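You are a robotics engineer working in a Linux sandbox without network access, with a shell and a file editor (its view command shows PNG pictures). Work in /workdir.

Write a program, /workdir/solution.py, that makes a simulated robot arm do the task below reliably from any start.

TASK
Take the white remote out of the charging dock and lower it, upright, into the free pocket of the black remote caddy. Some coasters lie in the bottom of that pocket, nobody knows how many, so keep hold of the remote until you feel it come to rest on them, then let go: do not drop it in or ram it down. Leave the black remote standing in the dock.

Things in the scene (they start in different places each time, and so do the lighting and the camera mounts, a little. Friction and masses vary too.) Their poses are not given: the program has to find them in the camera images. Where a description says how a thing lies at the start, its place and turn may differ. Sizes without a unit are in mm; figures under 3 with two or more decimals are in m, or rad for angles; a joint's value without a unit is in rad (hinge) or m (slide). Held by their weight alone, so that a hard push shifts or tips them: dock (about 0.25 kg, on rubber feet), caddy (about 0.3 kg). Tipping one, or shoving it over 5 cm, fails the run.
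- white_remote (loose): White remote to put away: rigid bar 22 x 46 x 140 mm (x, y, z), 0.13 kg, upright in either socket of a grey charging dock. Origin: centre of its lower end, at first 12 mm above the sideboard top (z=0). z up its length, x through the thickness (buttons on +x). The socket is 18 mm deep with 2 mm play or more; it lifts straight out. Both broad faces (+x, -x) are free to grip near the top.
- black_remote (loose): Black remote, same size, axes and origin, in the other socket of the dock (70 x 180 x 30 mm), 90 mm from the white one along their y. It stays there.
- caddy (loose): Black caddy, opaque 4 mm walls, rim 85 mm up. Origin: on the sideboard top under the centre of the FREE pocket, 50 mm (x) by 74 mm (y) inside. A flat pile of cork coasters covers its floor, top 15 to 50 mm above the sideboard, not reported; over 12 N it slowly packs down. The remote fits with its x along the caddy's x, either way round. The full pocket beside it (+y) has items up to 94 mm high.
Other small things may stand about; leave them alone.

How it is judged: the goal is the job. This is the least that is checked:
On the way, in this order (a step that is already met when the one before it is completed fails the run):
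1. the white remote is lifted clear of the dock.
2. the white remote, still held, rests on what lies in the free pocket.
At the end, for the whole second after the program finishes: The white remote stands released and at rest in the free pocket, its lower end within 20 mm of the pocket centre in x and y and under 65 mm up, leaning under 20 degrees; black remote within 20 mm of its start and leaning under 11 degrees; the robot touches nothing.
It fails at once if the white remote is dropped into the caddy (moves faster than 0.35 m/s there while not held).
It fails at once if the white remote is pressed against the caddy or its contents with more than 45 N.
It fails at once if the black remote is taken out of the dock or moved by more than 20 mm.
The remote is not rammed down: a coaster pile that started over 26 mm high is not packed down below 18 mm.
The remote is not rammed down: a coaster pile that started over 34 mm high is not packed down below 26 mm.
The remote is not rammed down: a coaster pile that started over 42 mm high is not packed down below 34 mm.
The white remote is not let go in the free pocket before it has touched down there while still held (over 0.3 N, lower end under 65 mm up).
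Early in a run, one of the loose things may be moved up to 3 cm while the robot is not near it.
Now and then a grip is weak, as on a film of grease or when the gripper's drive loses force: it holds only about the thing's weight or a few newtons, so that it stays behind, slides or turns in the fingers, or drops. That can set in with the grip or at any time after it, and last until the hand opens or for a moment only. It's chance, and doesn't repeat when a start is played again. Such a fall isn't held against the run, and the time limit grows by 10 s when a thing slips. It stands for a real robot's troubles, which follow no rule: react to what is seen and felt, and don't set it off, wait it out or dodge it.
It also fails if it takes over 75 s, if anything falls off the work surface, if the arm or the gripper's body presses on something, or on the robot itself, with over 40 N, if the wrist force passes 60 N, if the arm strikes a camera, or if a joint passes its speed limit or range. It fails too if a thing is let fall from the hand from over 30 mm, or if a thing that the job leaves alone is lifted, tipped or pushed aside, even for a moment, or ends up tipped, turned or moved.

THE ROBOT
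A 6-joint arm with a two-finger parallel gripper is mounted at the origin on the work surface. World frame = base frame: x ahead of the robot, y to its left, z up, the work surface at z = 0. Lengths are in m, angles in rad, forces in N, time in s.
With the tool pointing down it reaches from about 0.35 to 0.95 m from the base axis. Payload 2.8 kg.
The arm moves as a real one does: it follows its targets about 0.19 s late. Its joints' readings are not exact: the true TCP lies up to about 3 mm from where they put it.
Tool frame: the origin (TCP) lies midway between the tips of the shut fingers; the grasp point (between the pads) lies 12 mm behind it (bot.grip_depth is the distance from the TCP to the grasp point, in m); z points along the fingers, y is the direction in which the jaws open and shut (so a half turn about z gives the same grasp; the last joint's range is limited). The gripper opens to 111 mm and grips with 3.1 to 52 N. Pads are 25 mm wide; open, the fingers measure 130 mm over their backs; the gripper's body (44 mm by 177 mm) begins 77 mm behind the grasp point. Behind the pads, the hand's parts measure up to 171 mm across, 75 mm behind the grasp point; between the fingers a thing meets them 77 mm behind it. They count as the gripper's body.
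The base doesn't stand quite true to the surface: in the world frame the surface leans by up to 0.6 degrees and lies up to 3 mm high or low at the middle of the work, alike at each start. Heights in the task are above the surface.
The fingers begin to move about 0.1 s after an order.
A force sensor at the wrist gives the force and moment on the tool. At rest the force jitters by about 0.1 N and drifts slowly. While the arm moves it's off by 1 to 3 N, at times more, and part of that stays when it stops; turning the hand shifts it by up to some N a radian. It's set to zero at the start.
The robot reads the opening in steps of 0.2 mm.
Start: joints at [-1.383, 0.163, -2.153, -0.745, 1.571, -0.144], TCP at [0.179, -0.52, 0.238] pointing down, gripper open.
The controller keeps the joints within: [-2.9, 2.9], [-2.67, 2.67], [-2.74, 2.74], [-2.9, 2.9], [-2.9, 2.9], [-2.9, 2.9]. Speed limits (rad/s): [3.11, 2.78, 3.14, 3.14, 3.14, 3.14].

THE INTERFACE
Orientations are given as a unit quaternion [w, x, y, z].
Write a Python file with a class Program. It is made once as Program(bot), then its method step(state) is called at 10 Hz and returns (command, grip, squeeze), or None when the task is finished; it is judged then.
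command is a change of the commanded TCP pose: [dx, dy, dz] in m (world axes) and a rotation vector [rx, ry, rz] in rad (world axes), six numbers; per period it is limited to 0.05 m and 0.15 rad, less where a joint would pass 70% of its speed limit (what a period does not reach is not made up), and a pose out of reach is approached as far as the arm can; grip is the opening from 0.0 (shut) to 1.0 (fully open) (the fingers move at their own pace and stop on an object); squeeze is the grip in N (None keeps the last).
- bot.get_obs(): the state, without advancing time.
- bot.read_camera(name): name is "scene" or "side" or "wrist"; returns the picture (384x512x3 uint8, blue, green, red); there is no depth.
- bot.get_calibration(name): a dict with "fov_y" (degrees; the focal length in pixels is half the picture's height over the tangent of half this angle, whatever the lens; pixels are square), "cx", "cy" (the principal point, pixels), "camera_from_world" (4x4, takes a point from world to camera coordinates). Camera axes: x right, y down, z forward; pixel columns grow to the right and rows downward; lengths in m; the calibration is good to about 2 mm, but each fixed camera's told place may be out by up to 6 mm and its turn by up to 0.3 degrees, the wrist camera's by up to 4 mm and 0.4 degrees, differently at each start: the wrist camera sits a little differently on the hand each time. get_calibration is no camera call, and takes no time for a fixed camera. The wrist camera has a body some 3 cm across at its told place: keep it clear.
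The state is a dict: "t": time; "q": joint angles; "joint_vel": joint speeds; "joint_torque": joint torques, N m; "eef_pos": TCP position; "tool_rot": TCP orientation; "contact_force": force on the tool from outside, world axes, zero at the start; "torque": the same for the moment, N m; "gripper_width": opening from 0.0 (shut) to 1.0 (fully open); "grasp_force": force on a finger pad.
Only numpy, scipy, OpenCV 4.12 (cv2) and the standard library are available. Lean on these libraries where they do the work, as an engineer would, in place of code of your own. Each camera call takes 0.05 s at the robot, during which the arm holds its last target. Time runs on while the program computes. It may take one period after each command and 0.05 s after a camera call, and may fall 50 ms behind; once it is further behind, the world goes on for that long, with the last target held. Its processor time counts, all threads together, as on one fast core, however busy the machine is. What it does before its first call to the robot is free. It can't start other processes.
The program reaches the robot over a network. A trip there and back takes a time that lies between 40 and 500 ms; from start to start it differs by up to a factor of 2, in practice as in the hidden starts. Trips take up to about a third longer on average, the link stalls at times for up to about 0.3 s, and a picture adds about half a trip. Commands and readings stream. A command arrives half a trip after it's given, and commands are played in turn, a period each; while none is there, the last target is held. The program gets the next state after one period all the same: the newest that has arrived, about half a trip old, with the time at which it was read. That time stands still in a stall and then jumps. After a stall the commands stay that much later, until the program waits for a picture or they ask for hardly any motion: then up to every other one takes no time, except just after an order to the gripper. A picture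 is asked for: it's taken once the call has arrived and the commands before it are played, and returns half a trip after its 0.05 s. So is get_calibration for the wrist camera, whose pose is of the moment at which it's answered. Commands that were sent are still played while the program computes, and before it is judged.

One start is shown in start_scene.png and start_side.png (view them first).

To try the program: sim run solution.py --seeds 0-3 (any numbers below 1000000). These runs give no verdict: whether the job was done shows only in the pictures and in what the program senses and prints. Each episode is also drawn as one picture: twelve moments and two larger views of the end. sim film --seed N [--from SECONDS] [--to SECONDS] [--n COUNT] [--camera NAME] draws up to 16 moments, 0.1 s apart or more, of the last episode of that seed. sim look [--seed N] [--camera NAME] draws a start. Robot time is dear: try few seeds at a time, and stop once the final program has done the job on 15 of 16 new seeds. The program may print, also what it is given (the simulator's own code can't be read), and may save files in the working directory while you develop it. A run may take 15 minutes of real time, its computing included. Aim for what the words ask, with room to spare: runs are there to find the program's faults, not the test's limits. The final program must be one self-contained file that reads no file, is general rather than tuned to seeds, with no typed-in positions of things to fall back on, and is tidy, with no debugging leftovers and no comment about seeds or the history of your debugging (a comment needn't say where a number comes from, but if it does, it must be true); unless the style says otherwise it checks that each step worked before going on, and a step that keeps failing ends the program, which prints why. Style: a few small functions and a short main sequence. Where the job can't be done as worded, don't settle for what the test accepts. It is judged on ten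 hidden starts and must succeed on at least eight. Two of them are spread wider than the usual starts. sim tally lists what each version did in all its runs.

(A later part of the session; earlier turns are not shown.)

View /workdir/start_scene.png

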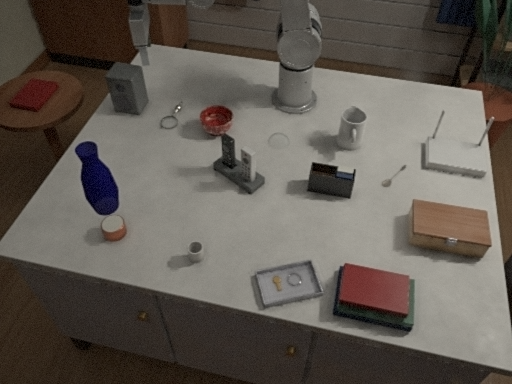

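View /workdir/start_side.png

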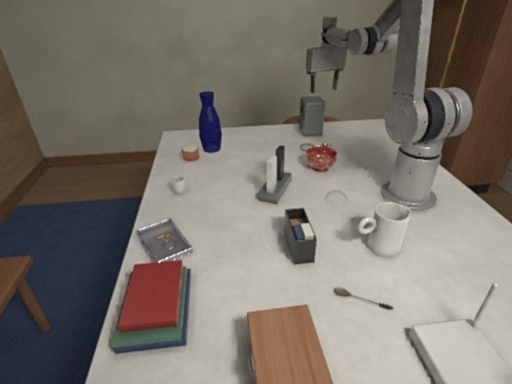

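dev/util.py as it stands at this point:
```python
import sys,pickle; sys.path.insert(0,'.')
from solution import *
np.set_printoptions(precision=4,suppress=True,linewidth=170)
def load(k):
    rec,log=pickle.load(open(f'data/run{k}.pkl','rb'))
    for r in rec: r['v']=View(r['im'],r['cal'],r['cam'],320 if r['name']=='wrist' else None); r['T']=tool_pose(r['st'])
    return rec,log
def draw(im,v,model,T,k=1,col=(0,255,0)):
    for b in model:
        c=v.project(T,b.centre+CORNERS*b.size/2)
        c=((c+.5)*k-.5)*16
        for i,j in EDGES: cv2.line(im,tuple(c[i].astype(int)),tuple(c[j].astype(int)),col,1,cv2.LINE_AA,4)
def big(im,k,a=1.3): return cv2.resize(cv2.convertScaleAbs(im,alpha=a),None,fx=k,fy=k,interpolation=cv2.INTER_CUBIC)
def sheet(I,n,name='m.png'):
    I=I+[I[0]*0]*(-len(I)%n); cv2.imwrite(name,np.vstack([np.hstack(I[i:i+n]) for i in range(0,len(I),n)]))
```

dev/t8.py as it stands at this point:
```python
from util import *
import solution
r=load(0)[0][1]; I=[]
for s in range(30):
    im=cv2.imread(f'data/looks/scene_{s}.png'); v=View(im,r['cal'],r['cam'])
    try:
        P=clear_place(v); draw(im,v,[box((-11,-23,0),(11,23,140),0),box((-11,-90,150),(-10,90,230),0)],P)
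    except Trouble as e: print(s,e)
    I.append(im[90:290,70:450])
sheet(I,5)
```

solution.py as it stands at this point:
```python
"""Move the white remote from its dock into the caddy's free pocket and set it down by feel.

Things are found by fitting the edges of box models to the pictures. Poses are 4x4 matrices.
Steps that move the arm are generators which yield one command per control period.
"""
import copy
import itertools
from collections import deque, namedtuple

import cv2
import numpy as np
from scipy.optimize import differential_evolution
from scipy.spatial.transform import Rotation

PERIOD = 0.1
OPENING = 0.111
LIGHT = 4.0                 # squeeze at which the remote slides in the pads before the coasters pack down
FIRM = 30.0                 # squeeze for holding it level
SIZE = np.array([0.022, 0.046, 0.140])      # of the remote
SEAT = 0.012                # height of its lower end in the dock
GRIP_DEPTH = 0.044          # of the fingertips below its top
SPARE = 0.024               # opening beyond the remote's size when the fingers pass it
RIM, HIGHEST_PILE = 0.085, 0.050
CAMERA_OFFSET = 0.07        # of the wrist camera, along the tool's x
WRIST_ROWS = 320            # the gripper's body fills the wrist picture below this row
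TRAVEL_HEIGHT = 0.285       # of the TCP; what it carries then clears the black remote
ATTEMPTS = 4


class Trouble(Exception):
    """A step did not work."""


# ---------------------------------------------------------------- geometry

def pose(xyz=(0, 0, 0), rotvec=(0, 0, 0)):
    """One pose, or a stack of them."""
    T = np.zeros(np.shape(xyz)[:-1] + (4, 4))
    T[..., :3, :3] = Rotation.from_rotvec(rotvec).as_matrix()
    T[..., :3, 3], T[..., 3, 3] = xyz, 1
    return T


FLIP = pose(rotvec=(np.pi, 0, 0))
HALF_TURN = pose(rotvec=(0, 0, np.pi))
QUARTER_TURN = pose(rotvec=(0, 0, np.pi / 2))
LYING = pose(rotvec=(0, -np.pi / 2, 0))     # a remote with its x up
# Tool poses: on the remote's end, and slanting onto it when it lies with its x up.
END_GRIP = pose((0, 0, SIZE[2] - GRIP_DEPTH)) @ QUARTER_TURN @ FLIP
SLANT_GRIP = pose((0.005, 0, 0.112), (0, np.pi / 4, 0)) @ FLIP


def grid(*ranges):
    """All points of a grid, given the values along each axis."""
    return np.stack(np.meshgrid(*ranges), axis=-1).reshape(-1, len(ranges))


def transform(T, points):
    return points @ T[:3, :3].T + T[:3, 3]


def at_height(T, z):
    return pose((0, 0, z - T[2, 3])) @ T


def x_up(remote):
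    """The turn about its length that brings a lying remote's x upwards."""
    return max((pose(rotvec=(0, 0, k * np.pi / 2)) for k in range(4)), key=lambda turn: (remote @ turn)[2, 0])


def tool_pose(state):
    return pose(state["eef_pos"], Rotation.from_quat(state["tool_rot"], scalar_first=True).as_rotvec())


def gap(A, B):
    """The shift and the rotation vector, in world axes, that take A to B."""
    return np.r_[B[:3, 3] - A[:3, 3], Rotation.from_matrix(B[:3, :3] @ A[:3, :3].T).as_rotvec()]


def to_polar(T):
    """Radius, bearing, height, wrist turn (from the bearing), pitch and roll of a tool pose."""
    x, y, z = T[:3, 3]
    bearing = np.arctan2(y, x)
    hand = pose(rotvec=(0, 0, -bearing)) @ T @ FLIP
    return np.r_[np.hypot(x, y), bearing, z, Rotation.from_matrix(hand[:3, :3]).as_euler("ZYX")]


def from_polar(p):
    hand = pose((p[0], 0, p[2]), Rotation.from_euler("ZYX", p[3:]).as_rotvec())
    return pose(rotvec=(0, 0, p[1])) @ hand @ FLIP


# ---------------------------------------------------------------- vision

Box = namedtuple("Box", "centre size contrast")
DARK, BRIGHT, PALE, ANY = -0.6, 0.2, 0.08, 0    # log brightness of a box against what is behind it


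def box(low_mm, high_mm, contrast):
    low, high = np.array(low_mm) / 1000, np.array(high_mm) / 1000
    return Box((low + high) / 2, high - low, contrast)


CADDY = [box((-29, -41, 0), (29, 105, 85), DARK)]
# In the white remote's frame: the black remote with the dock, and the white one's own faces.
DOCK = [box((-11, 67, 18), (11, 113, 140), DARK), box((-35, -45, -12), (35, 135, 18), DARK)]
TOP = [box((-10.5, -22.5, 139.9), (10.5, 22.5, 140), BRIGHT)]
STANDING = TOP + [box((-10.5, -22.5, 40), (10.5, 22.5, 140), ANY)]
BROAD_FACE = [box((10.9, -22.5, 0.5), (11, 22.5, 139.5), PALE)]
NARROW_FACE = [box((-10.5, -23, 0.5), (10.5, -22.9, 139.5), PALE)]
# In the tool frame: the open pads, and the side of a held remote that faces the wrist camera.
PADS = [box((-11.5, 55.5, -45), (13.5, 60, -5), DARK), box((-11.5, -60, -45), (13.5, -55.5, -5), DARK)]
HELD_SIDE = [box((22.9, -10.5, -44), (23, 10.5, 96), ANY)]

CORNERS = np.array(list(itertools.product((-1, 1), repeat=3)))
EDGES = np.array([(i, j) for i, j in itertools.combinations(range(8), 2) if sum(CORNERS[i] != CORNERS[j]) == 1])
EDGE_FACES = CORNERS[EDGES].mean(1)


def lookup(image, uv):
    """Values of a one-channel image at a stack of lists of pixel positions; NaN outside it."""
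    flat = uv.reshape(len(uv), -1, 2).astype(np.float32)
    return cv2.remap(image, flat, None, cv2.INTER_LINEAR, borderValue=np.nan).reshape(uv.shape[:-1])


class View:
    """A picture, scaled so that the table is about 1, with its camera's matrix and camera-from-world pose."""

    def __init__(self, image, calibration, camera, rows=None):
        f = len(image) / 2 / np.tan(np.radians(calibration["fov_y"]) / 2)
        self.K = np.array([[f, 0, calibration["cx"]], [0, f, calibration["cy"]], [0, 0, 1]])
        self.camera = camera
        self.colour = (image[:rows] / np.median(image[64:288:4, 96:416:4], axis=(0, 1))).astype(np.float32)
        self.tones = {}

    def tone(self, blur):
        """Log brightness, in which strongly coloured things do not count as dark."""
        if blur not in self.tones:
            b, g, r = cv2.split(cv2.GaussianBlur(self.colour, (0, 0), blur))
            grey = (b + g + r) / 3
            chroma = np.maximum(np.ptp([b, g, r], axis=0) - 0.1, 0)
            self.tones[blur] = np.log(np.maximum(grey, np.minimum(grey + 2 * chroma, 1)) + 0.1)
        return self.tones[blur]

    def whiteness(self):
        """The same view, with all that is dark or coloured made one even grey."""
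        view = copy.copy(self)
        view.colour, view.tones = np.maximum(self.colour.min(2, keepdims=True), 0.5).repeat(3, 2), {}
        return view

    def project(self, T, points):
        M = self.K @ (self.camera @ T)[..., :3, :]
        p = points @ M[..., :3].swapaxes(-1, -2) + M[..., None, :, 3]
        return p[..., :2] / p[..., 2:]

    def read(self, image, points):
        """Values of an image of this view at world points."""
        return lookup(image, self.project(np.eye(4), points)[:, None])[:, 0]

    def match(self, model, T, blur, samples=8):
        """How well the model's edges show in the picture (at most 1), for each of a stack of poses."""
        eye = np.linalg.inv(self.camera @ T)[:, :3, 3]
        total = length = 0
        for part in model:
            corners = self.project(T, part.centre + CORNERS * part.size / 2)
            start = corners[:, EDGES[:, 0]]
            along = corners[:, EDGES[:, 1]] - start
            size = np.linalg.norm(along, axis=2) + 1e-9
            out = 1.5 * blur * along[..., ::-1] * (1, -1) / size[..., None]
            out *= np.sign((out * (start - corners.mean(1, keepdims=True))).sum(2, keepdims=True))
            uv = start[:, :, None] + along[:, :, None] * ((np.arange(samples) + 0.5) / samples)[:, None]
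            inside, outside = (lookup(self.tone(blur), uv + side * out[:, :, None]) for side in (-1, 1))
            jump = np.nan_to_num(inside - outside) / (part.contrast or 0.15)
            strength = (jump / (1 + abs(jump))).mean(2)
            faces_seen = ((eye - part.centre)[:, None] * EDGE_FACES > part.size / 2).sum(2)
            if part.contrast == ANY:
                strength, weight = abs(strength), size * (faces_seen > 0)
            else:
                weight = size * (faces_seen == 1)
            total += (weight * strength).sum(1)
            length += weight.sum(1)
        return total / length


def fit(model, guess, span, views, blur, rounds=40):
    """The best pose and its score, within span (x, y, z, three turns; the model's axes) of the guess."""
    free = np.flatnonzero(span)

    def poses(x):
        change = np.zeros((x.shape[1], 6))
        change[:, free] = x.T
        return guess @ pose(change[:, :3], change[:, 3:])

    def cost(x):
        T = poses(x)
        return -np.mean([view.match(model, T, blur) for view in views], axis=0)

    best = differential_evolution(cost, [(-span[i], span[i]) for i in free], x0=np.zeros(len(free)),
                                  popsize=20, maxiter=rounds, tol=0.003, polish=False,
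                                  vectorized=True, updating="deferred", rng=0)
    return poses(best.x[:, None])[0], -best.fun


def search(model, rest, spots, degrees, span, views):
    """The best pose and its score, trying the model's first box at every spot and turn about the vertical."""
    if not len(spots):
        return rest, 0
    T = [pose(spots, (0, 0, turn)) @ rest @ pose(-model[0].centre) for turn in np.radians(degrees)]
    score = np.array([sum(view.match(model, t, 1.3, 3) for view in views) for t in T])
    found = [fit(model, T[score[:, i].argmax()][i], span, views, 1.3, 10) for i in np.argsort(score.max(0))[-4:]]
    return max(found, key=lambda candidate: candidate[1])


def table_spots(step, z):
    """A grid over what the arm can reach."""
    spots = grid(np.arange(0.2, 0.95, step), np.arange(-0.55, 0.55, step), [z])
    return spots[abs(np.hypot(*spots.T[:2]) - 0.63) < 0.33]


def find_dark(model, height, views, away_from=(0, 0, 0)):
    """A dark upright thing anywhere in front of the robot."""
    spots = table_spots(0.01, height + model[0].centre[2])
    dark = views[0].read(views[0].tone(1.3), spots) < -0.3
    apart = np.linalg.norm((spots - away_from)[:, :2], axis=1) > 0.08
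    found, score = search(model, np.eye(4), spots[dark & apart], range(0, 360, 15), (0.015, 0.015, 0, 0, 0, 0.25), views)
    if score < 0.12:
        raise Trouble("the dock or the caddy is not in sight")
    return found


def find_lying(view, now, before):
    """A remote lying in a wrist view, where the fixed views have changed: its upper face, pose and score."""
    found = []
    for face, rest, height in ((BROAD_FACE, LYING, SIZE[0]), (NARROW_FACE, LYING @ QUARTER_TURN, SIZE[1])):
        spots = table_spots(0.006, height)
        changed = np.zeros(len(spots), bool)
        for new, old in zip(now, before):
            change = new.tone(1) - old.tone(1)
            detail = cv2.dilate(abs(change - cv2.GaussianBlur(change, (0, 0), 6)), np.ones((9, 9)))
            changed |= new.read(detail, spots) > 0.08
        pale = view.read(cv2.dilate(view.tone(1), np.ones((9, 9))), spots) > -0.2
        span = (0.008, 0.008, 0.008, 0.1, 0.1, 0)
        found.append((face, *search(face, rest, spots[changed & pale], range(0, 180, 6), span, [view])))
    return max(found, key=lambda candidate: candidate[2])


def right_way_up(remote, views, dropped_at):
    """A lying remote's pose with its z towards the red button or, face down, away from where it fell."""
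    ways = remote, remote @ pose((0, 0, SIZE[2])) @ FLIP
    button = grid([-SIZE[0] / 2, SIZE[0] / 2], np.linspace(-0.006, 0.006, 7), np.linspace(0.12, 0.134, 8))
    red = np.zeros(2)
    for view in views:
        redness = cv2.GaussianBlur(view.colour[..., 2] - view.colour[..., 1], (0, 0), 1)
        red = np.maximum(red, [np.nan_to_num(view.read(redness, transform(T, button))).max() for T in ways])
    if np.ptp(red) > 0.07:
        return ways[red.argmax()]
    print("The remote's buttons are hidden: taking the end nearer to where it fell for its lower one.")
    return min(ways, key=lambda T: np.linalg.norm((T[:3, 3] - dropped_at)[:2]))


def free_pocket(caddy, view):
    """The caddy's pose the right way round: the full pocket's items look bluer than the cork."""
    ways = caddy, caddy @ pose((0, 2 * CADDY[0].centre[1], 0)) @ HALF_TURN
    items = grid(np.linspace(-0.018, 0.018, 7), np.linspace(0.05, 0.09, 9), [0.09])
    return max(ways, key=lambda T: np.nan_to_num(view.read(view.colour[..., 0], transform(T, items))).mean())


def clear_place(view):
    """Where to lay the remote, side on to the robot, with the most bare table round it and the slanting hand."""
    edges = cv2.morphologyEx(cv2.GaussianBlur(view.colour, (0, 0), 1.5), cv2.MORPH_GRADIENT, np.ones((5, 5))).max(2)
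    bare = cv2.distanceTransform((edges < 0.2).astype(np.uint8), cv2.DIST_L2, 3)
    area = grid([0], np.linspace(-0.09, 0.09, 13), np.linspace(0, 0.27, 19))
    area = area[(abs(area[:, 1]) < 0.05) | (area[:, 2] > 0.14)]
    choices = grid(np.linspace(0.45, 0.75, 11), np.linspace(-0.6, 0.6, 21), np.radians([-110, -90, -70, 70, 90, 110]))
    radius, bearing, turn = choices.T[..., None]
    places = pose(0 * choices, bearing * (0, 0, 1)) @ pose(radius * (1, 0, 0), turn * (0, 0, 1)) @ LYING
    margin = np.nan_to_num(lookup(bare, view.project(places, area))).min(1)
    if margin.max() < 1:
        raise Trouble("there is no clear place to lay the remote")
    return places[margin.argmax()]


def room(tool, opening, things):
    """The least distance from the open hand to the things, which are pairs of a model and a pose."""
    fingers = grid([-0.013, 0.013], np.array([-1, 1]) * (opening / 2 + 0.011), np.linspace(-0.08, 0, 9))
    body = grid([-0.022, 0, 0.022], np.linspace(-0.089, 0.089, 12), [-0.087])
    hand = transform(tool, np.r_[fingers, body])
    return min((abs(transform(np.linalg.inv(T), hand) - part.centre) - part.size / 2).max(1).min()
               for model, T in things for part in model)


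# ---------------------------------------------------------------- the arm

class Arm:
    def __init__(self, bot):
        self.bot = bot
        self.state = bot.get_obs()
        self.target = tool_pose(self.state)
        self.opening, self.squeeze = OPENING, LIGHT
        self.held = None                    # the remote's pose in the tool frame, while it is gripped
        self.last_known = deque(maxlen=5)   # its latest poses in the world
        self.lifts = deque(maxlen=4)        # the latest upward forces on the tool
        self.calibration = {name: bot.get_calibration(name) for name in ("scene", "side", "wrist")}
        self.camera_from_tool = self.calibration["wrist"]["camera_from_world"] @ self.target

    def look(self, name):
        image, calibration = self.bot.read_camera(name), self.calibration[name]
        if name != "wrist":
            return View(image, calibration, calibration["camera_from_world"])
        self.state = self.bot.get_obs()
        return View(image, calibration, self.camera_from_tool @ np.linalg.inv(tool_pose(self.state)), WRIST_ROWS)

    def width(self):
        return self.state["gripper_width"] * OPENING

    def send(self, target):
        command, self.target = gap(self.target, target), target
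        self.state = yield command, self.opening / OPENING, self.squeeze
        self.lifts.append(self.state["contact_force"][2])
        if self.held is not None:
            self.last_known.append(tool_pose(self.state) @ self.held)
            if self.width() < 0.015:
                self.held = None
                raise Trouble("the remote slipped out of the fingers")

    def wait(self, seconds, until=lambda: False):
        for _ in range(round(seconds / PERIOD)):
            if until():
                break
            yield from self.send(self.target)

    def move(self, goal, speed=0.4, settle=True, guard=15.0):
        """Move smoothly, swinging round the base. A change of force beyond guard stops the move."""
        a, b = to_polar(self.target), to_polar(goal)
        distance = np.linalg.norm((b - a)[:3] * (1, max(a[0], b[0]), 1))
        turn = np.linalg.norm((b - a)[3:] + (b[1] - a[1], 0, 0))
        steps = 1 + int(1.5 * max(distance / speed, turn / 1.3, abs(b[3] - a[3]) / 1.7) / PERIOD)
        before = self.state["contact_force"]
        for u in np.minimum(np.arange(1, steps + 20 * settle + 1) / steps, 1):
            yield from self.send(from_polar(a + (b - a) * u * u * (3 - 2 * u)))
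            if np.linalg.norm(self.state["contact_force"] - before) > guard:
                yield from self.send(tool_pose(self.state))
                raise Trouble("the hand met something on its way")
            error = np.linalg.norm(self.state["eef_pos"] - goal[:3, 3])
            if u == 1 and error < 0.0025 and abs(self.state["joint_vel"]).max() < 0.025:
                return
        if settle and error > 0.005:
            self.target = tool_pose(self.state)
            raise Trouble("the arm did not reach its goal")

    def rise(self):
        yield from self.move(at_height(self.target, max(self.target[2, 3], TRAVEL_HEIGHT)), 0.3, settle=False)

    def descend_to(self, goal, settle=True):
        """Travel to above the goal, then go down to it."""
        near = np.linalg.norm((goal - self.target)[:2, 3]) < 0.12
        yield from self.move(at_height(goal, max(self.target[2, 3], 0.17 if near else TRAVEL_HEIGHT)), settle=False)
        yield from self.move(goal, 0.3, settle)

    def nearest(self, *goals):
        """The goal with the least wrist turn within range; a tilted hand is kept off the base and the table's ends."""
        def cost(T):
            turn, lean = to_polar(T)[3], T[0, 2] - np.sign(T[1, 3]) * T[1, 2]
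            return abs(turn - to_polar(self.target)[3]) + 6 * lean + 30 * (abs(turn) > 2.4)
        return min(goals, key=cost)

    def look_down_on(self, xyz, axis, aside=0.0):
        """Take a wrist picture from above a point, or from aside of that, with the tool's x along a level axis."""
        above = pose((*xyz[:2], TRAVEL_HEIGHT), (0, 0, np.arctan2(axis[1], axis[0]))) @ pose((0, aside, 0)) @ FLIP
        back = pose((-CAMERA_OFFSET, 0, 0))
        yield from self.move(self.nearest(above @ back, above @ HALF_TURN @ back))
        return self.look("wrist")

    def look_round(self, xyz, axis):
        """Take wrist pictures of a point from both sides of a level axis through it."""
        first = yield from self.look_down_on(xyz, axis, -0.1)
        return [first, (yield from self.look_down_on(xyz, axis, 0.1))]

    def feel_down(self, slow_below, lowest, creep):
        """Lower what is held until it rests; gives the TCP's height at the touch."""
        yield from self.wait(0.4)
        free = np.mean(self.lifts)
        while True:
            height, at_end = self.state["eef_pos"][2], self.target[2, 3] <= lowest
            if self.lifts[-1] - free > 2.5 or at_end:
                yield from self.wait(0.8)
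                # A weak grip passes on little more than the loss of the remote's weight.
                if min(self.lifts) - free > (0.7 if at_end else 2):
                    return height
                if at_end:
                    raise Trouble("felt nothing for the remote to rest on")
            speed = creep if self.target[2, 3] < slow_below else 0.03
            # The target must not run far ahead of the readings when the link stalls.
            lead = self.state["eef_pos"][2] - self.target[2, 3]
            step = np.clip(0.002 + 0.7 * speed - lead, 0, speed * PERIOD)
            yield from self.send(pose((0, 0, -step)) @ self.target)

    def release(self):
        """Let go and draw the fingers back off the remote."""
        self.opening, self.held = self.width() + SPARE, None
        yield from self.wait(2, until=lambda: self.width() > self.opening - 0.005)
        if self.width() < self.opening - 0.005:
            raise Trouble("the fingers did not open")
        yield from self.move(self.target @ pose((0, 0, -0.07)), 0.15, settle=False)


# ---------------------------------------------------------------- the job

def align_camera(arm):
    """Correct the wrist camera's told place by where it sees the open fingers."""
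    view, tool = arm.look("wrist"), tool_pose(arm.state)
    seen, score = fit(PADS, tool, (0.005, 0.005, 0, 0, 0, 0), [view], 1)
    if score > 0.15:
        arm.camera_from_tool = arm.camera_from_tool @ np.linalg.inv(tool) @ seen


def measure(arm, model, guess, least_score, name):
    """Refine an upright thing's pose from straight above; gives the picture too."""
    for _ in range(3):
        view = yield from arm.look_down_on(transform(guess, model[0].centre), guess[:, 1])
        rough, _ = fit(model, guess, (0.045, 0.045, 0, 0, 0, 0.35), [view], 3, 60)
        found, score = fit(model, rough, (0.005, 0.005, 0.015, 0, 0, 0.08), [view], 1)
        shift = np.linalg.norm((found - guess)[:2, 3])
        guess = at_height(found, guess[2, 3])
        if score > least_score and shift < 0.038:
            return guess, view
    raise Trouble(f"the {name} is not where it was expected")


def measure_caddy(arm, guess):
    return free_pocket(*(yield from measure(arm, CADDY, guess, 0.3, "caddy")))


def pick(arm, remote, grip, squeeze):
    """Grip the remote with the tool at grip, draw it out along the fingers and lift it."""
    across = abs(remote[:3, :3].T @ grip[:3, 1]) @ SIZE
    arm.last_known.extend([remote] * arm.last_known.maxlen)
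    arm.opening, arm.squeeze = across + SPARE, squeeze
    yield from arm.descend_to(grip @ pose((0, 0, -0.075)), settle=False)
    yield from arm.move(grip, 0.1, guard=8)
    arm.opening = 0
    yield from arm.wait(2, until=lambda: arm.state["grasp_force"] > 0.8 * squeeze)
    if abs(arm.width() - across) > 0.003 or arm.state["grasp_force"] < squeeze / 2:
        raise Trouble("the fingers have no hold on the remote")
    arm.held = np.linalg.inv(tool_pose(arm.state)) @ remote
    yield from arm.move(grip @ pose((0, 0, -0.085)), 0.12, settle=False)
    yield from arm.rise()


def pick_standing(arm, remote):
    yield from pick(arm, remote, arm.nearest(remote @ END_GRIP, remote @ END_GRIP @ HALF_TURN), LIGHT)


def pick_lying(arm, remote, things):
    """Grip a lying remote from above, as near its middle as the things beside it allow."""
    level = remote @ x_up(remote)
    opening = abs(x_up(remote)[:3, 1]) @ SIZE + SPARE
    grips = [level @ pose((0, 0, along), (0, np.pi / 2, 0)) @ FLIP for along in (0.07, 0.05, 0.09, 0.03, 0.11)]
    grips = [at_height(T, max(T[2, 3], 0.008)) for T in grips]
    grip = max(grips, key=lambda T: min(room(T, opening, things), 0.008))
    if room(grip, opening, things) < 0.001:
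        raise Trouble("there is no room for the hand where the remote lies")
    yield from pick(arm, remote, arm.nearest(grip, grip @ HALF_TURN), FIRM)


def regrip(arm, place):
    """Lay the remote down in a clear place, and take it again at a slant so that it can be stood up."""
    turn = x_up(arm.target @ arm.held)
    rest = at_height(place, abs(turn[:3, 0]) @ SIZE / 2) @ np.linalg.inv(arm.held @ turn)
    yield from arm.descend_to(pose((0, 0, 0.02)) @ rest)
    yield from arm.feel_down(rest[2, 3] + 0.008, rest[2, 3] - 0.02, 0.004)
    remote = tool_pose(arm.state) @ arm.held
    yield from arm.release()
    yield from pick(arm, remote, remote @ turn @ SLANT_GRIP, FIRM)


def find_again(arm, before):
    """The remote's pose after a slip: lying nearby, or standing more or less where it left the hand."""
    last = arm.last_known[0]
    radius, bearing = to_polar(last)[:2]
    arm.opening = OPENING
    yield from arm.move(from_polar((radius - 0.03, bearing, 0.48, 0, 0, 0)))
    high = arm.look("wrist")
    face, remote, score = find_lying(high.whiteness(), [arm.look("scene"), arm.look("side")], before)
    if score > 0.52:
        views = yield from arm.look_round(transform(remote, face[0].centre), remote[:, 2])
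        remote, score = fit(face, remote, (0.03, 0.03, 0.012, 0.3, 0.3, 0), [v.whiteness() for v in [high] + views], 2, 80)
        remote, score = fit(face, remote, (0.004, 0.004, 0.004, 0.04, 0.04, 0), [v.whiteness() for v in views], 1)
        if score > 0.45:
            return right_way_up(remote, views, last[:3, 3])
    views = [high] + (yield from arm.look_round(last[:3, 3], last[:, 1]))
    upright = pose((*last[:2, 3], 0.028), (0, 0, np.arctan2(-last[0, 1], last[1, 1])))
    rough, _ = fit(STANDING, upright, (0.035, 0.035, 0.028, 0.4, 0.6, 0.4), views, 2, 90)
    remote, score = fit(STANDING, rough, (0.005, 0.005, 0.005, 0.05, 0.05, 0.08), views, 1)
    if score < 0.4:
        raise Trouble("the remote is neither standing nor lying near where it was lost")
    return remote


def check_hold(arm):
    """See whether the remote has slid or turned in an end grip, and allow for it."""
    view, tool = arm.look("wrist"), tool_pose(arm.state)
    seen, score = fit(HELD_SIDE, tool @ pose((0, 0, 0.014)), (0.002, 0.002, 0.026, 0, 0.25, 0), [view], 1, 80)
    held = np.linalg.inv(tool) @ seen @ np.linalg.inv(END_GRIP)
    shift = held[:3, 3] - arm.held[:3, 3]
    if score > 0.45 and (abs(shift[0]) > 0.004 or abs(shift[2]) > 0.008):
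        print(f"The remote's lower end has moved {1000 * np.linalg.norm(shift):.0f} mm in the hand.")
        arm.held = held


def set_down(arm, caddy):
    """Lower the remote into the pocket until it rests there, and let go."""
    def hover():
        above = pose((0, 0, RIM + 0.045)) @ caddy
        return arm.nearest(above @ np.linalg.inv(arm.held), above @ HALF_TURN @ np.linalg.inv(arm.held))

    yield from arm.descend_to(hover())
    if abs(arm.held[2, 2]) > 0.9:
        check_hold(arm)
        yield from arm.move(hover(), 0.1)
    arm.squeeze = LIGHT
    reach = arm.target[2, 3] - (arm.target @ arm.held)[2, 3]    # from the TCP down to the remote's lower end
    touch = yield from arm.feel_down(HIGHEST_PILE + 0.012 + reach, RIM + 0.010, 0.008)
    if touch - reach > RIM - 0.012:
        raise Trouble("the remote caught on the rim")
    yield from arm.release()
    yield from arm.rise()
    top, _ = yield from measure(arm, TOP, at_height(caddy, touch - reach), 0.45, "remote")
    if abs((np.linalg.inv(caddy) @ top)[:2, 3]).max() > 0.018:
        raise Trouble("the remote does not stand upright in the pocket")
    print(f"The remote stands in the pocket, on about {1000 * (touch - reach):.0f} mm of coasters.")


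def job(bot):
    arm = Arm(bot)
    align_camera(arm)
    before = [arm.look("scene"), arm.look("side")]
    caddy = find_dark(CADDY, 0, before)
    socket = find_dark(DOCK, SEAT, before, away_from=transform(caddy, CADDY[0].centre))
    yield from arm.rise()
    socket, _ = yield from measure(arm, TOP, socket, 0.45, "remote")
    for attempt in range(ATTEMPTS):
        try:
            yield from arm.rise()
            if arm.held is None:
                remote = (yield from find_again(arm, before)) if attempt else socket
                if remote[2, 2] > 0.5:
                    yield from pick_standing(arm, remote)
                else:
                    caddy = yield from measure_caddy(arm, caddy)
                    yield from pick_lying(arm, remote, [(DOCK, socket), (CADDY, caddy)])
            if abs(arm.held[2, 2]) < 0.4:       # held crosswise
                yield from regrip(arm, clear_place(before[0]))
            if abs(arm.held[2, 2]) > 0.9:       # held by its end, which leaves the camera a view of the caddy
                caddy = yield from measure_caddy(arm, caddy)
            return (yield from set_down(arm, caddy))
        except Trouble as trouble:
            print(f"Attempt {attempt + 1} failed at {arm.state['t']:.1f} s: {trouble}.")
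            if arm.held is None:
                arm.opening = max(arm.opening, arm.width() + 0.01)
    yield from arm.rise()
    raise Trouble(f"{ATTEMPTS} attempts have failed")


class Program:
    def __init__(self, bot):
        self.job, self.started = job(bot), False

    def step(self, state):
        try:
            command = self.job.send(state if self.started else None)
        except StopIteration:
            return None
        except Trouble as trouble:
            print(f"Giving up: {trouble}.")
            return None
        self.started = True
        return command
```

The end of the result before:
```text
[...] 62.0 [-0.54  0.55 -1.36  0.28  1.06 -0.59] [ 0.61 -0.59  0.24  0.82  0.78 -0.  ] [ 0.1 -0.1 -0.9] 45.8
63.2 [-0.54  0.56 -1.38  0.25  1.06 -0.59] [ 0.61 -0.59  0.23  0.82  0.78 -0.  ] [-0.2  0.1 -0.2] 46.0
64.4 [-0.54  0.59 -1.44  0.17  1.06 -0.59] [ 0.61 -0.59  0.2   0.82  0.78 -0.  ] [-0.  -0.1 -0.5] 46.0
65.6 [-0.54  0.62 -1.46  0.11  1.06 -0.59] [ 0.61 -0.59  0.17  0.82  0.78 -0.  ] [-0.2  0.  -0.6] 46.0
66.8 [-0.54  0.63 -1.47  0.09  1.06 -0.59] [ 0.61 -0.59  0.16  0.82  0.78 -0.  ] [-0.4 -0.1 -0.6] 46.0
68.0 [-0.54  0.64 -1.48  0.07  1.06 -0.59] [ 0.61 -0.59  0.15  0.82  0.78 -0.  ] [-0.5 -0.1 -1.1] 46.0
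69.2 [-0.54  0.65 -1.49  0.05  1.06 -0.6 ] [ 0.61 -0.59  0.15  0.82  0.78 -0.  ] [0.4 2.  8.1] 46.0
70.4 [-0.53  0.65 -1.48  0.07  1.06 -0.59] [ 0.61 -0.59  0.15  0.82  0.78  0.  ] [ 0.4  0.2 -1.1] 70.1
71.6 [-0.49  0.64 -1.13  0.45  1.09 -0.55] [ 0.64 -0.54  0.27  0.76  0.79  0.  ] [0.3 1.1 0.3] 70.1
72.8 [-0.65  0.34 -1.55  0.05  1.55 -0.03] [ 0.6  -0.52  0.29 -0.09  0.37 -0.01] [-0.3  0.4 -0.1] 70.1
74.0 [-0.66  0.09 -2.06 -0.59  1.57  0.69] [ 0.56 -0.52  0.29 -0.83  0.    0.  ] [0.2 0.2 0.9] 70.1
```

```bash
cd /workdir; cat > dev/t9.py <<'E'
from util import *
import glob
I=[];R=[]
for k in range(len(glob.glob('data/run*.pkl'))):
    rec,log=load(k); r=rec[0]; R.append(r)
    F,s=fit(PADS,r['T'],(0.005,0.005,0,0,0,0),[r['v']],1)
    F2,s2=fit(PADS,r['T'],(0.007,0.007,0.007,0,0,0),[r['v']],1,80)
    print(k,gap(np.eye(4),np.linalg.inv(r['T'])@F)[:3],round(s,2),gap(np.eye(4),np.linalg.inv(r['T'])@F2)[:3],round(s2,2))
    if k in (0,13,17,20,2,5):
        b=big(r['im'],2.2); draw(b,r['v'],PADS,F,2.2); I.append(b[450:740,120:1020])
sheet(I,2)
E
python3 dev/t9.py
```

View /workdir/m.png

```text
0 [-0.0002  0.0025 -0.    ] 0.22 [0.0012 0.0011 0.0032] 0.23
1 [0.0025 0.0025 0.    ] 0.27 [0.0026 0.002  0.0018] 0.29
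2 [0.0004 0.0012 0.    ] 0.21 [ 0.0006  0.001  -0.0017] 0.26
3 [-0.0003  0.0021  0.    ] 0.22 [-0.0002  0.002  -0.0024] 0.23
4 [ 0.0003 -0.0001 -0.    ] 0.24 [ 0.0003 -0.0001 -0.0009] 0.25
5 [-0.0005 -0.0005  0.    ] 0.23 [-0.0006 -0.0004 -0.0008] 0.25
6 [ 0.0013  0.0009 -0.    ] 0.23 [ 0.0012  0.0006 -0.0025] 0.29
7 [-0.0033  0.0027  0.    ] 0.29 [-0.0034  0.0023  0.0015] 0.31
8 [0.     0.0033 0.    ] 0.23 [-0.0001  0.0031 -0.002 ] 0.27
9 [-0.0016 -0.0011  0.    ] 0.27 [-0.002  -0.0014  0.0014] 0.28
10 [0.0002 0.0018 0.    ] 0.18 [ 0.0023  0.0003 -0.0029] 0.25
11 [-0.0017  0.0019  0.    ] 0.24 [-0.0015  0.0018 -0.0005] 0.25
12 [-0.0021  0.0004  0.    ] 0.17 [-0.0019  0.0004 -0.0019] 0.2
13 [-0.0019  0.0007  0.    ] 0.18 [-0.0017  0.0015 -0.0026] 0.24
14 [0.0004 0.0013 0.    ] 0.22 [ 0.0004  0.0014 -0.0028] 0.24
15 [-0.001  -0.0012  0.    ] 0.29 [-0.001  -0.0012  0.0001] 0.29
16 [0.0016 0.0011 0.    ] 0.23 [ 0.0015  0.0012 -0.0011] 0.25
17 [-0.0035  0.0039  0.    ] 0.16 [-0.0005  0.0012 -0.0034] 0.25
18 [-0.0015 -0.0015  0.    ] 0.26 [-0.0015 -0.0015 -0.0001] 0.26
19 [-0.0015  0.0015  0.    ] 0.24 [-0.0016  0.0016  0.0005] 0.25
20 [ 0.0034 -0.0015 -0.    ] 0.24 [ 0.0034 -0.0015 -0.0004] 0.24
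21 [-0.0015 -0.0015  0.    ] 0.26 [-0.0015 -0.0015 -0.0001] 0.26
22 [ 0.0034 -0.0015 -0.    ] 0.24 [ 0.0034 -0.0015 -0.0004] 0.24
```

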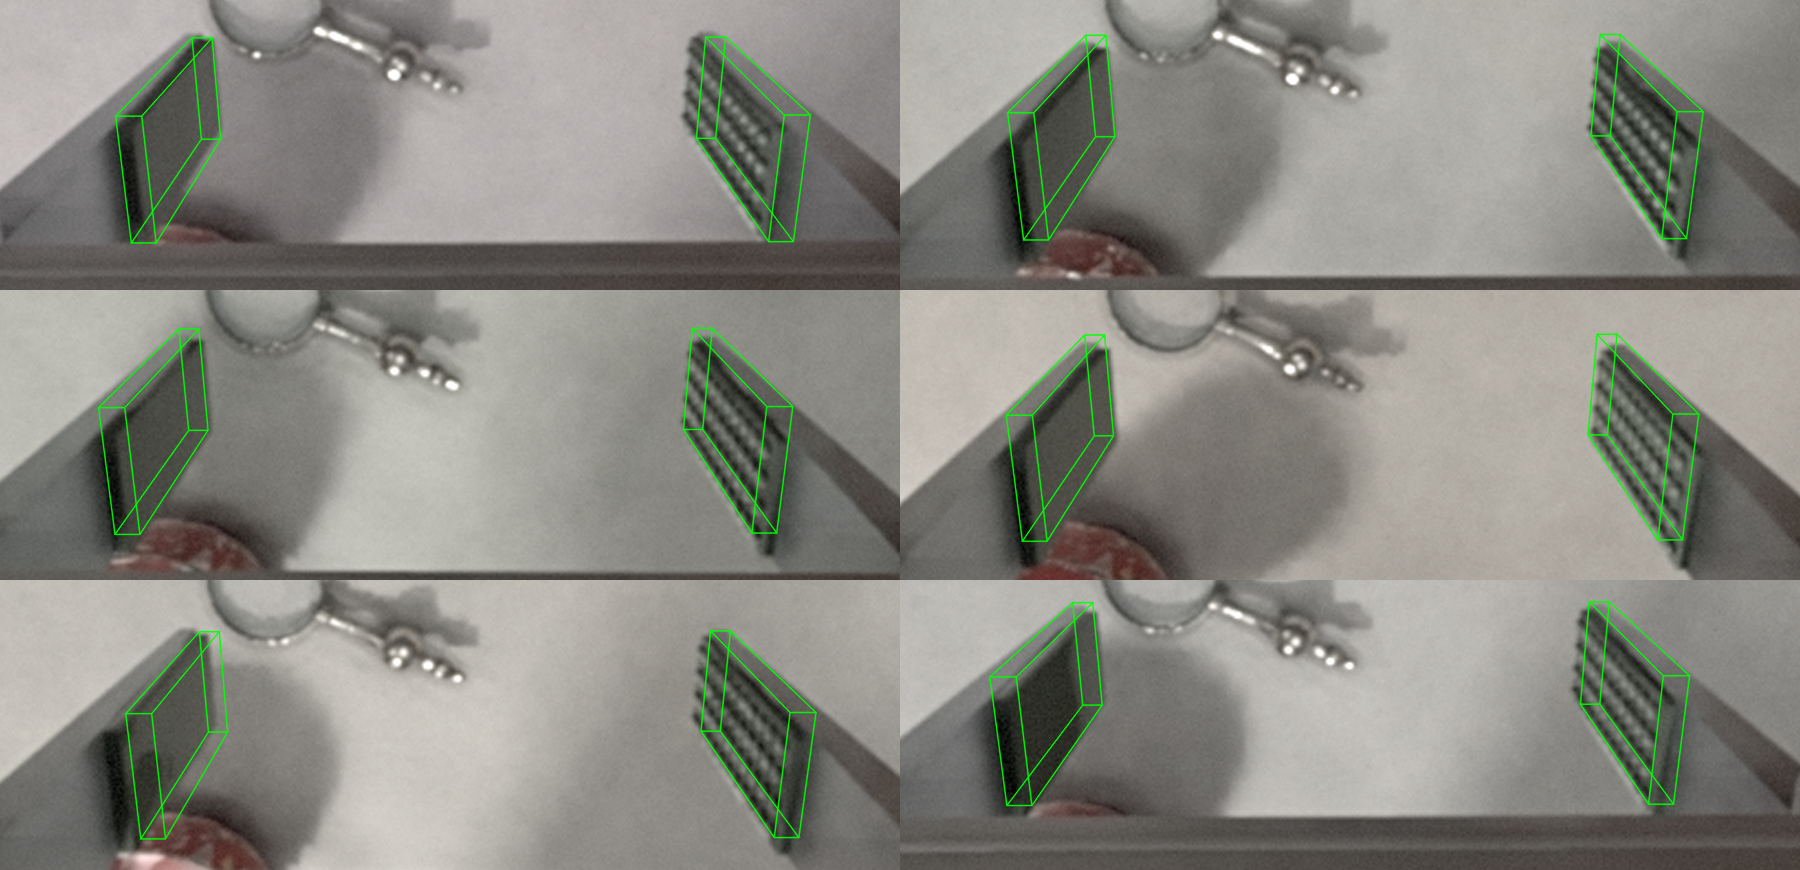

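```bash
cd /workdir; python3 - <<'E'
s=open('solution.py').read()
def rep(a,b):
    global s
    assert s.count(a)==1,a
    s=s.replace(a,b)
def swap(a,b,new):
    global s
    i=s.index(a); j=s.index(b,i); s=s[:i]+new+s[j:]
rep("WRIST_ROWS = 320","WRIST_ROWS = 312")
rep("fit(PADS, tool, (0.005, 0.005, 0, 0, 0, 0), [view], 1)","fit(PADS, tool, (0.006, 0.006, 0.005, 0, 0, 0), [view], 1, 80)")
rep("PADS = [box((-11.5, 55.5, -45), (13.5, 60, -5), DARK), box((-11.5, -60, -45), (13.5, -55.5, -5), DARK)]",
    "PADS = [box((-12, 55.5, -46), (13, 60, -6), DARK), box((-12, -60, -46), (13, -55.5, -6), DARK)]")
rep("(0, np.pi / 4, 0)) @ FLIP","(0, np.pi / 3, 0)) @ FLIP")
swap("def clear_place","def room",'''def clear_place(view, near):
    """Where to lay the remote, side on to the robot, with bare table round it and under the slanting hand."""
    edges = cv2.morphologyEx(cv2.GaussianBlur(view.colour, (0, 0), 1.5), cv2.MORPH_GRADIENT, np.ones((5, 5))).max(2)
    bare = cv2.distanceTransform((edges < 0.2).astype(np.uint8), cv2.DIST_L2, 3)
    area = grid([0], np.linspace(-0.09, 0.09, 13), np.linspace(0, 0.33, 23))
    area = area[(abs(area[:, 1]) < 0.05) | (abs(area[:, 2] - 0.22) < 0.06)]
    choices = grid(np.linspace(0.51, 0.78, 12), np.linspace(-0.7, 0.7, 29), np.radians([-110, -95, -80, 80, 95]))
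    radius, bearing, turn = choices.T[..., None]
    places = pose(0 * choices, bearing * (0, 0, 1)) @ pose(radius * (1, 0, 0), turn * (0, 0, 1)) @ LYING
    margin = np.nan_to_num(lookup(bare, view.project(places, area))).min(1)
    if margin.max() < 1:
        raise Trouble("there is no clear place to lay the remote")
    distance = np.linalg.norm((places[:, :3, 3] - near)[:, :2], axis=1)
    return places[np.argmax(np.minimum(margin, 7) - 2 * distance)]


''')
rep("yield from self.move(self.target @ pose((0, 0, -0.07)), 0.15, settle=False)","yield from self.move(pose((0, 0, 0.07)) @ self.target, 0.15, settle=False)")
rep("Let go and draw the fingers back off the remote.","Let go and lift the fingers off the remote.")
swap("    def move(self","    def rise",'''    def move(self, goal, speed=0.4, settle=True, guard=15.0, tries=2):
        """Move smoothly, swinging round the base. A change of force beyond guard stops the move."""
        a, b = to_polar(self.target), to_polar(goal)
        distance = np.linalg.norm((b - a)[:3] * (1, max(a[0], b[0]), 1))
        turn = np.linalg.norm((b - a)[3:] + (b[1] - a[1], 0, 0))
        steps = 1 + int(1.5 * max(distance / speed, turn / 1.3, abs(b[3] - a[3]) / 1.7) / PERIOD)
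        before = self.state["contact_force"]
        for u in np.minimum(np.arange(1, steps + 20 * settle + 1) / steps, 1):
            yield from self.send(from_polar(a + (b - a) * u * u * (3 - 2 * u)))
            if np.linalg.norm(self.state["contact_force"] - before) > guard:
                yield from self.send(tool_pose(self.state))
                raise Trouble("the hand met something on its way")
            error = np.linalg.norm(gap(tool_pose(self.state), goal) * (1, 1, 1, 0.1, 0.1, 0.1))
            if u == 1 and error < 0.0025 and abs(self.state["joint_vel"]).max() < 0.025:
                return
        if settle and error > 0.004:    # the controller has dropped part of the commands
            self.target = tool_pose(self.state)
            if tries == 1:
                raise Trouble("the arm does not reach its goal")
            yield from self.move(goal, speed, settle, guard, tries - 1)

''')
rep("def descend_to(self, goal, settle=True):","def descend_to(self, goal):")
rep("yield from self.move(goal, 0.3, settle)\n","yield from self.move(goal, 0.3)\n")
rep("arm.descend_to(grip @ pose((0, 0, -0.075)), settle=False)","arm.descend_to(grip @ pose((0, 0, -0.07)))")
swap("def regrip","def find_again",'''def regrip(arm, lying, view):
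    """Lay the remote down in a clear place, and take it again at a slant so that it can be stood up."""
    height = min(lying[2, 3], transform(lying, SIZE * (0, 0, 1))[2])
    turn = x_up(lying)
    rest = at_height(clear_place(view, lying[:3, 3]), height) @ np.linalg.inv(arm.held @ turn)
    yield from arm.descend_to(pose((0, 0, 0.018)) @ rest)
    yield from arm.feel_down(rest[2, 3] + 0.008, rest[2, 3] - 0.015, 0.004)
    remote = tool_pose(arm.state) @ arm.held
    yield from arm.release()
    yield from pick(arm, remote, remote @ turn @ SLANT_GRIP, FIRM)


''')
rep("regrip(arm, clear_place(before[0]))","regrip(arm, remote, before[0])")
rep("abs(arm.held[2, 2]) < 0.4:  ","abs(arm.held[2, 2]) < 0.25: ")
rep("< 0.25:      #","< 0.25:      #")
open('solution.py','w').write(s)
E
grep -n "held\[2, 2\]" solution.py; sed -i 's/clear_place(v)/clear_place(v,np.array([.55,0,0]))/; s/box((-11,-90,150),(-10,90,230),0)/box((-11,-90,160),(-10,90,280),0),box((-11,-45,280),(-10,45,330),0)/' dev/t8.py; python3 dev/t8.py
```

View /workdir/m.png

```text
522:    if abs(arm.held[2, 2]) > 0.9:
556:            if abs(arm.held[2, 2]) < 0.25:      # held crosswise
558:            if abs(arm.held[2, 2]) > 0.9:       # held by its end, which leaves the camera a view of the caddy
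8 there is no clear place to lay the remote
29 there is no clear place to lay the remote
```

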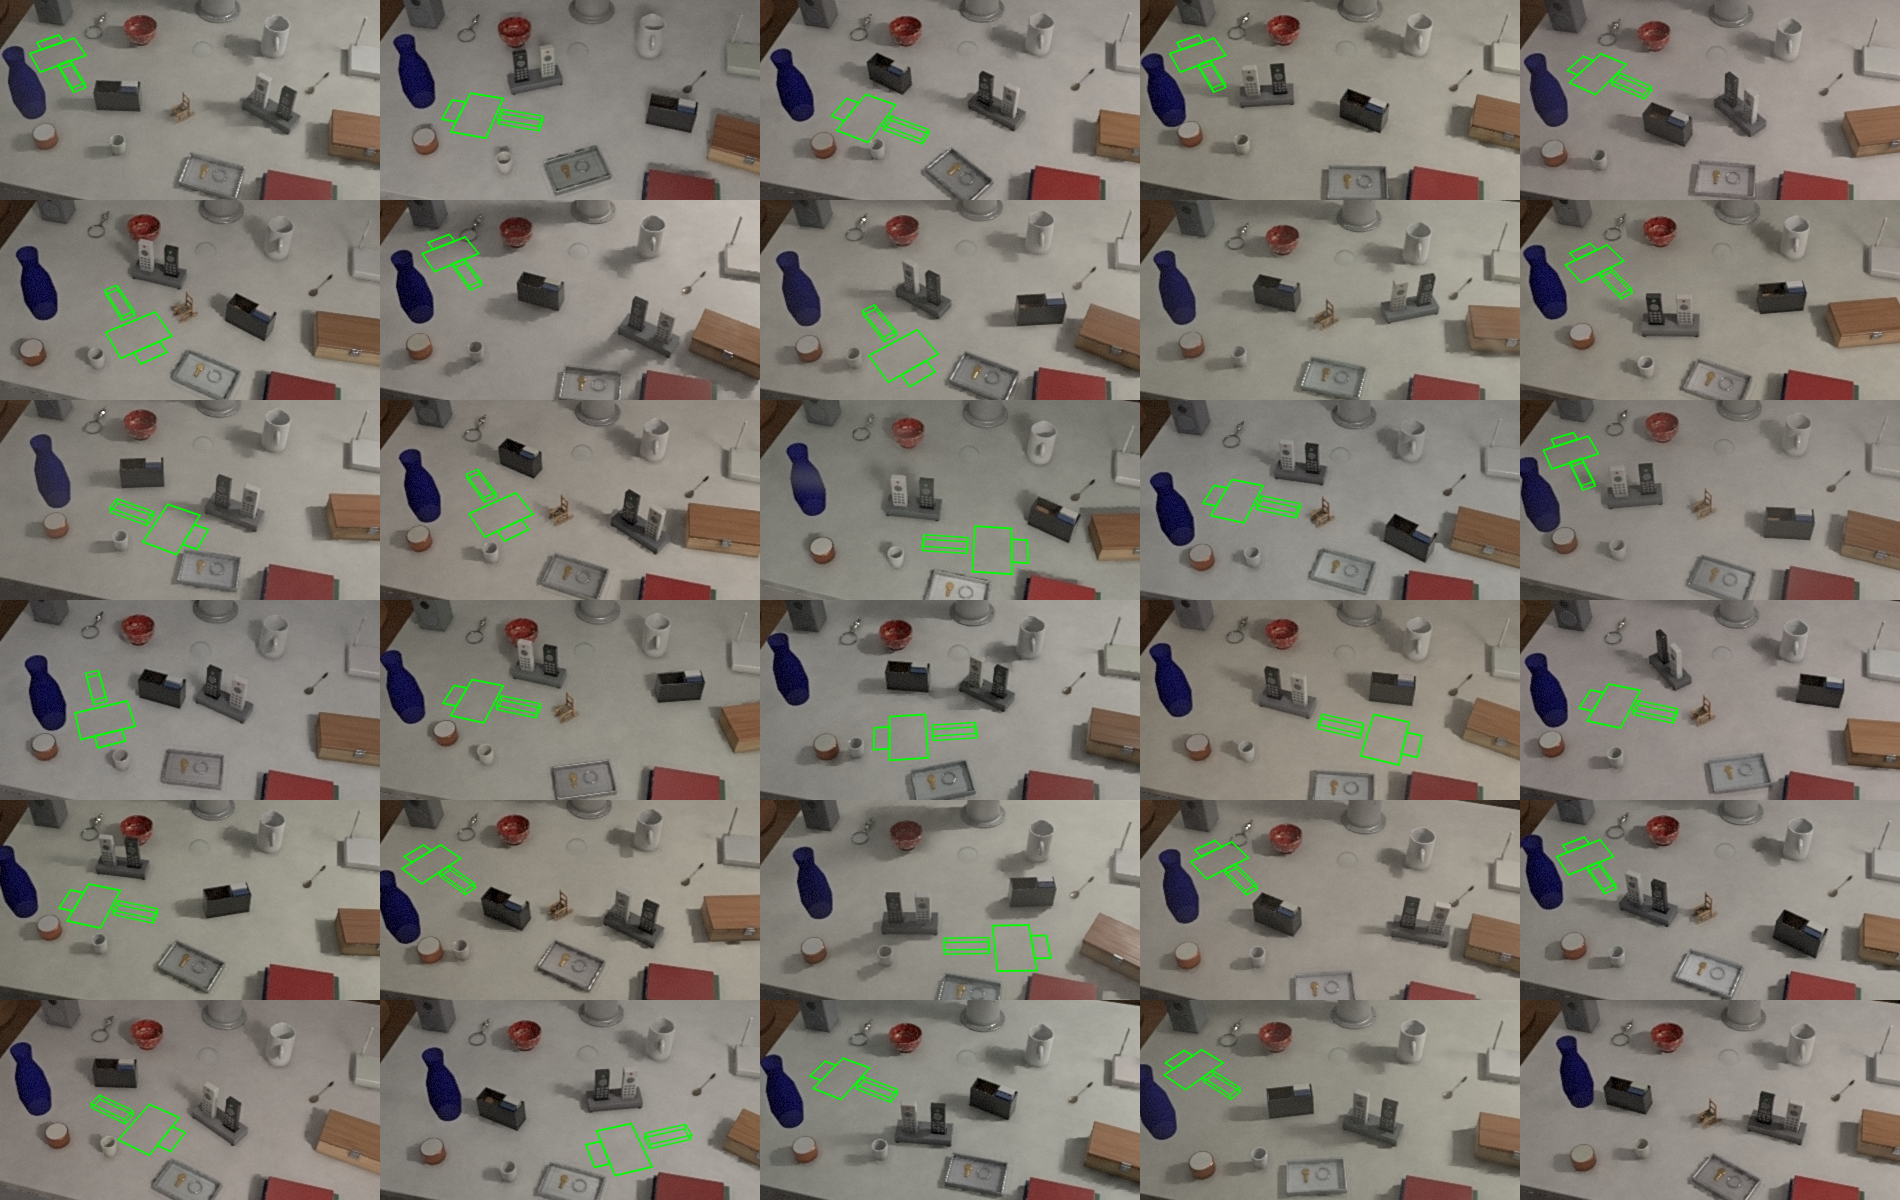

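```bash
cd /workdir; python3 - <<'E'
s=open('solution.py').read()
s=s.replace("(0, np.pi / 3, 0)) @ FLIP","(0, np.pi / 6, 0)) @ FLIP").replace("abs(arm.held[2, 2]) > 0.9:       #","abs(arm.held[2, 2]) > 0.95:      #").replace("abs(arm.held[2, 2]) > 0.9:","abs(arm.held[2, 2]) > 0.95:").replace("< 0.25:      #","< 0.5:       #")
open('solution.py','w').write(s)
E
(cat solution.py dev/rec.py dev/inj.py; echo "TRIGGER=lambda n,arm: n==24+int(arm.held[2,3]*1e6)%10") > dev/drop.py; sim run dev/drop.py --seeds 30-33 | grep -v -e PADS -e 'fit CADDY' -e 'fit TOP'
```

```text
seed 30: stopped at 95.01 s: out of time (95.01 s, 3.94 s of it while the program computed)
  peaks (forces smoothed over 0.04 s; joint_speed as a share of its limit): {'wrist_N': 16.16, 'joint_speed': 0.57}
  printed:
    INJECT drop at 14.1333 [ 0.6362 -0.0402  0.2859]
    Attempt 1 failed at 15.5 s: the remote slipped out of the fingers.
      fit NARROW_FACE [0.742  0.0957 0.0144] [ 0.0012  0.002   0.001  -0.0099 -0.0011 -0.    ] 0.69
      fit NARROW_FACE [0.7407 0.0955 0.0165] [ 0.0012 -0.0021  0.0006 -0.0095 -0.0143  0.    ] 0.66
    The remote's buttons are hidden: taking the end nearer to where it fell for its lower one.
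    Attempt 2 failed at 35.2 s: the remote slipped out of the fingers.
      fit NARROW_FACE [0.7464 0.0942 0.0131] [ 0.0012  0.0021 -0.0012 -0.0699 -0.0021 -0.    ] 0.7
      fit NARROW_FACE [0.7452 0.094  0.0163] [ 0.0011 -0.0032  0.0006 -0.0135 -0.0104 -0.    ] 0.66
    Attempt 3 failed at 55.8 s: the remote slipped out of the fingers.
      fit NARROW_FACE [0.7501 0.0941 0.0119] [ 0.0017  0.004   0.0005  0.03   -0.0107  0.    ] 0.7
      fit NARROW_FACE [0.749  0.0928 0.0147] [ 0.0007 -0.0028  0.0015 -0.0037 -0.0059  0.    ] 0.66
    The remote's buttons are hidden: taking the end nearer to where it fell for its lower one.
seed 31: ran (72.51 s, 4.75 s of it while the program computed)
  peaks (forces smoothed over 0.04 s; joint_speed as a share of its limit): {'wrist_N': 7.99, 'joint_speed': 0.45}
  printed:
    INJECT drop at 12.6917 [ 0.6792 -0.1893  0.288 ]
    Attempt 1 failed at 13.7 s: the remote slipped out of the fingers.
      fit NARROW_FACE [0.6807 0.0773 0.0128] [ 0.0061  0.0051 -0.0052 -0.281  -0.052   0.    ] 0.46
      fit NARROW_FACE [0.6807 0.0801 0.0109] [ 0.0002  0.0027 -0.0019 -0.0344  0.0059 -0.    ] 0.31
      fit STANDING [0.6615 0.0472 0.0002] [ 0.0349 -0.0208 -0.0278 -0.0282 -0.2266 -0.0249] 0.56
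      fit STANDING [ 0.6573  0.0485 -0.0003] [ 0.0041 -0.0008 -0.0015 -0.0072 -0.0329 -0.0136] 0.49
    Attempt 2 failed at 33.4 s: the fingers have no hold on the remote.
      fit NARROW_FACE [ 0.7129  0.0409 -0.0002] [-0.0008  0.0298 -0.0096 -0.2963  0.0077  0.    ] 0.51
      fit NARROW_FACE [ 0.7136  0.0422 -0.004 ] [-0.0009  0.004  -0.0004  0.0395 -0.012   0.    ] 0.41
      fit STANDING [0.6548 0.0385 0.    ] [ 0.0013  0.0101 -0.028   0.0679 -0.2195  0.0108] 0.54
      fit STANDING [0.6509 0.0422 0.0001] [ 0.0042 -0.0032 -0.0007 -0.0152 -0.0336 -0.0251] 0.47
    Attempt 3 failed at 53.9 s: the fingers have no hold on the remote.
      fit STANDING [0.6536 0.0408 0.0003] [-0.0028  0.001  -0.0277  0.0342 -0.2271 -0.0176] 0.55
      fit STANDING [0.6536 0.038  0.0002] [-0.0004  0.0027 -0.0002  0.0162  0.0009  0.0096] 0.51
    Attempt 4 failed at 69.9 s: the fingers have no hold on the remote.
    Giving up: 4 attempts have failed.
    saved run 24
seed 32: ran (44.95 s, 5.43 s of it while the program computed)
  peaks (forces smoothed over 0.04 s; joint_speed as a share of its limit): {'wrist_N': 5.69, 'joint_speed': 0.49}
  printed:
    INJECT drop at 12.3333 [ 0.6436 -0.0677  0.2852]
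    Attempt 1 failed at 13.3 s: the remote slipped out of the fingers.
      fit STANDING [0.5461 0.1524 0.0186] [-0.0348  0.0312 -0.0094 -0.199  -0.5997 -0.3162] 0.22
      fit STANDING [0.5471 0.157  0.0178] [-0.0007  0.0047  0.0001  0.0385  0.0085  0.035 ] 0.17
    Attempt 2 failed at 22.8 s: the remote is neither standing nor lying near where it was lost.
      fit STANDING [0.5462 0.1505 0.0201] [-0.0348  0.0293 -0.0079 -0.2058 -0.587  -0.3284] 0.22
      fit STANDING [0.5499 0.1543 0.0243] [ 0.0045  0.0044  0.0026  0.0414 -0.0042  0.0184] 0.17
    Attempt 3 failed at 32.8 s: the remote is neither standing nor lying near where it was lost.
      fit STANDING [0.5471 0.1562 0.0378] [-0.0338  0.0349  0.0098 -0.2047 -0.5327 -0.1396] 0.22
      fit STANDING [0.5505 0.16   0.0331] [ 0.0003  0.005  -0.0048  0.0366 -0.0487 -0.0446] 0.16
    Attempt 4 failed at 42.6 s: the remote is neither standing nor lying near where it was lost.
    Giving up: 4 attempts have failed.
    saved run 23
seed 33: ran (79.53 s, 1.36 s of it while the program computed)
  peaks (forces smoothed over 0.04 s; joint_speed as a share of its limit): {'wrist_N': 8.28, 'joint_speed': 0.7}
  printed:
    INJECT drop at 12.9917 [ 0.6749 -0.1587  0.2889]
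    Attempt 1 failed at 14.2 s: the remote slipped out of the fingers.
      fit NARROW_FACE [0.6792 0.2867 0.0134] [ 0.0007  0.0047 -0.0041 -0.0631  0.0105  0.    ] 0.68
      fit NARROW_FACE [0.6791 0.2867 0.0155] [ 0.0001 -0.0021 -0.0001 -0.0013  0.0014 -0.    ] 0.65
    The remote's buttons are hidden: taking the end nearer to where it fell for its lower one.
    The remote stands in the pocket, on about 12 mm of coasters.
    saved run 25
seed 30 drawn, picture: /workdir/pics/film_33_30.png
seed 31 drawn, picture: /workdir/pics/film_33_31.png
seed 32 drawn, picture: /workdir/pics/film_33_32.png
seed 33 drawn, picture: /workdir/pics/film_33_33.png
4 run
```

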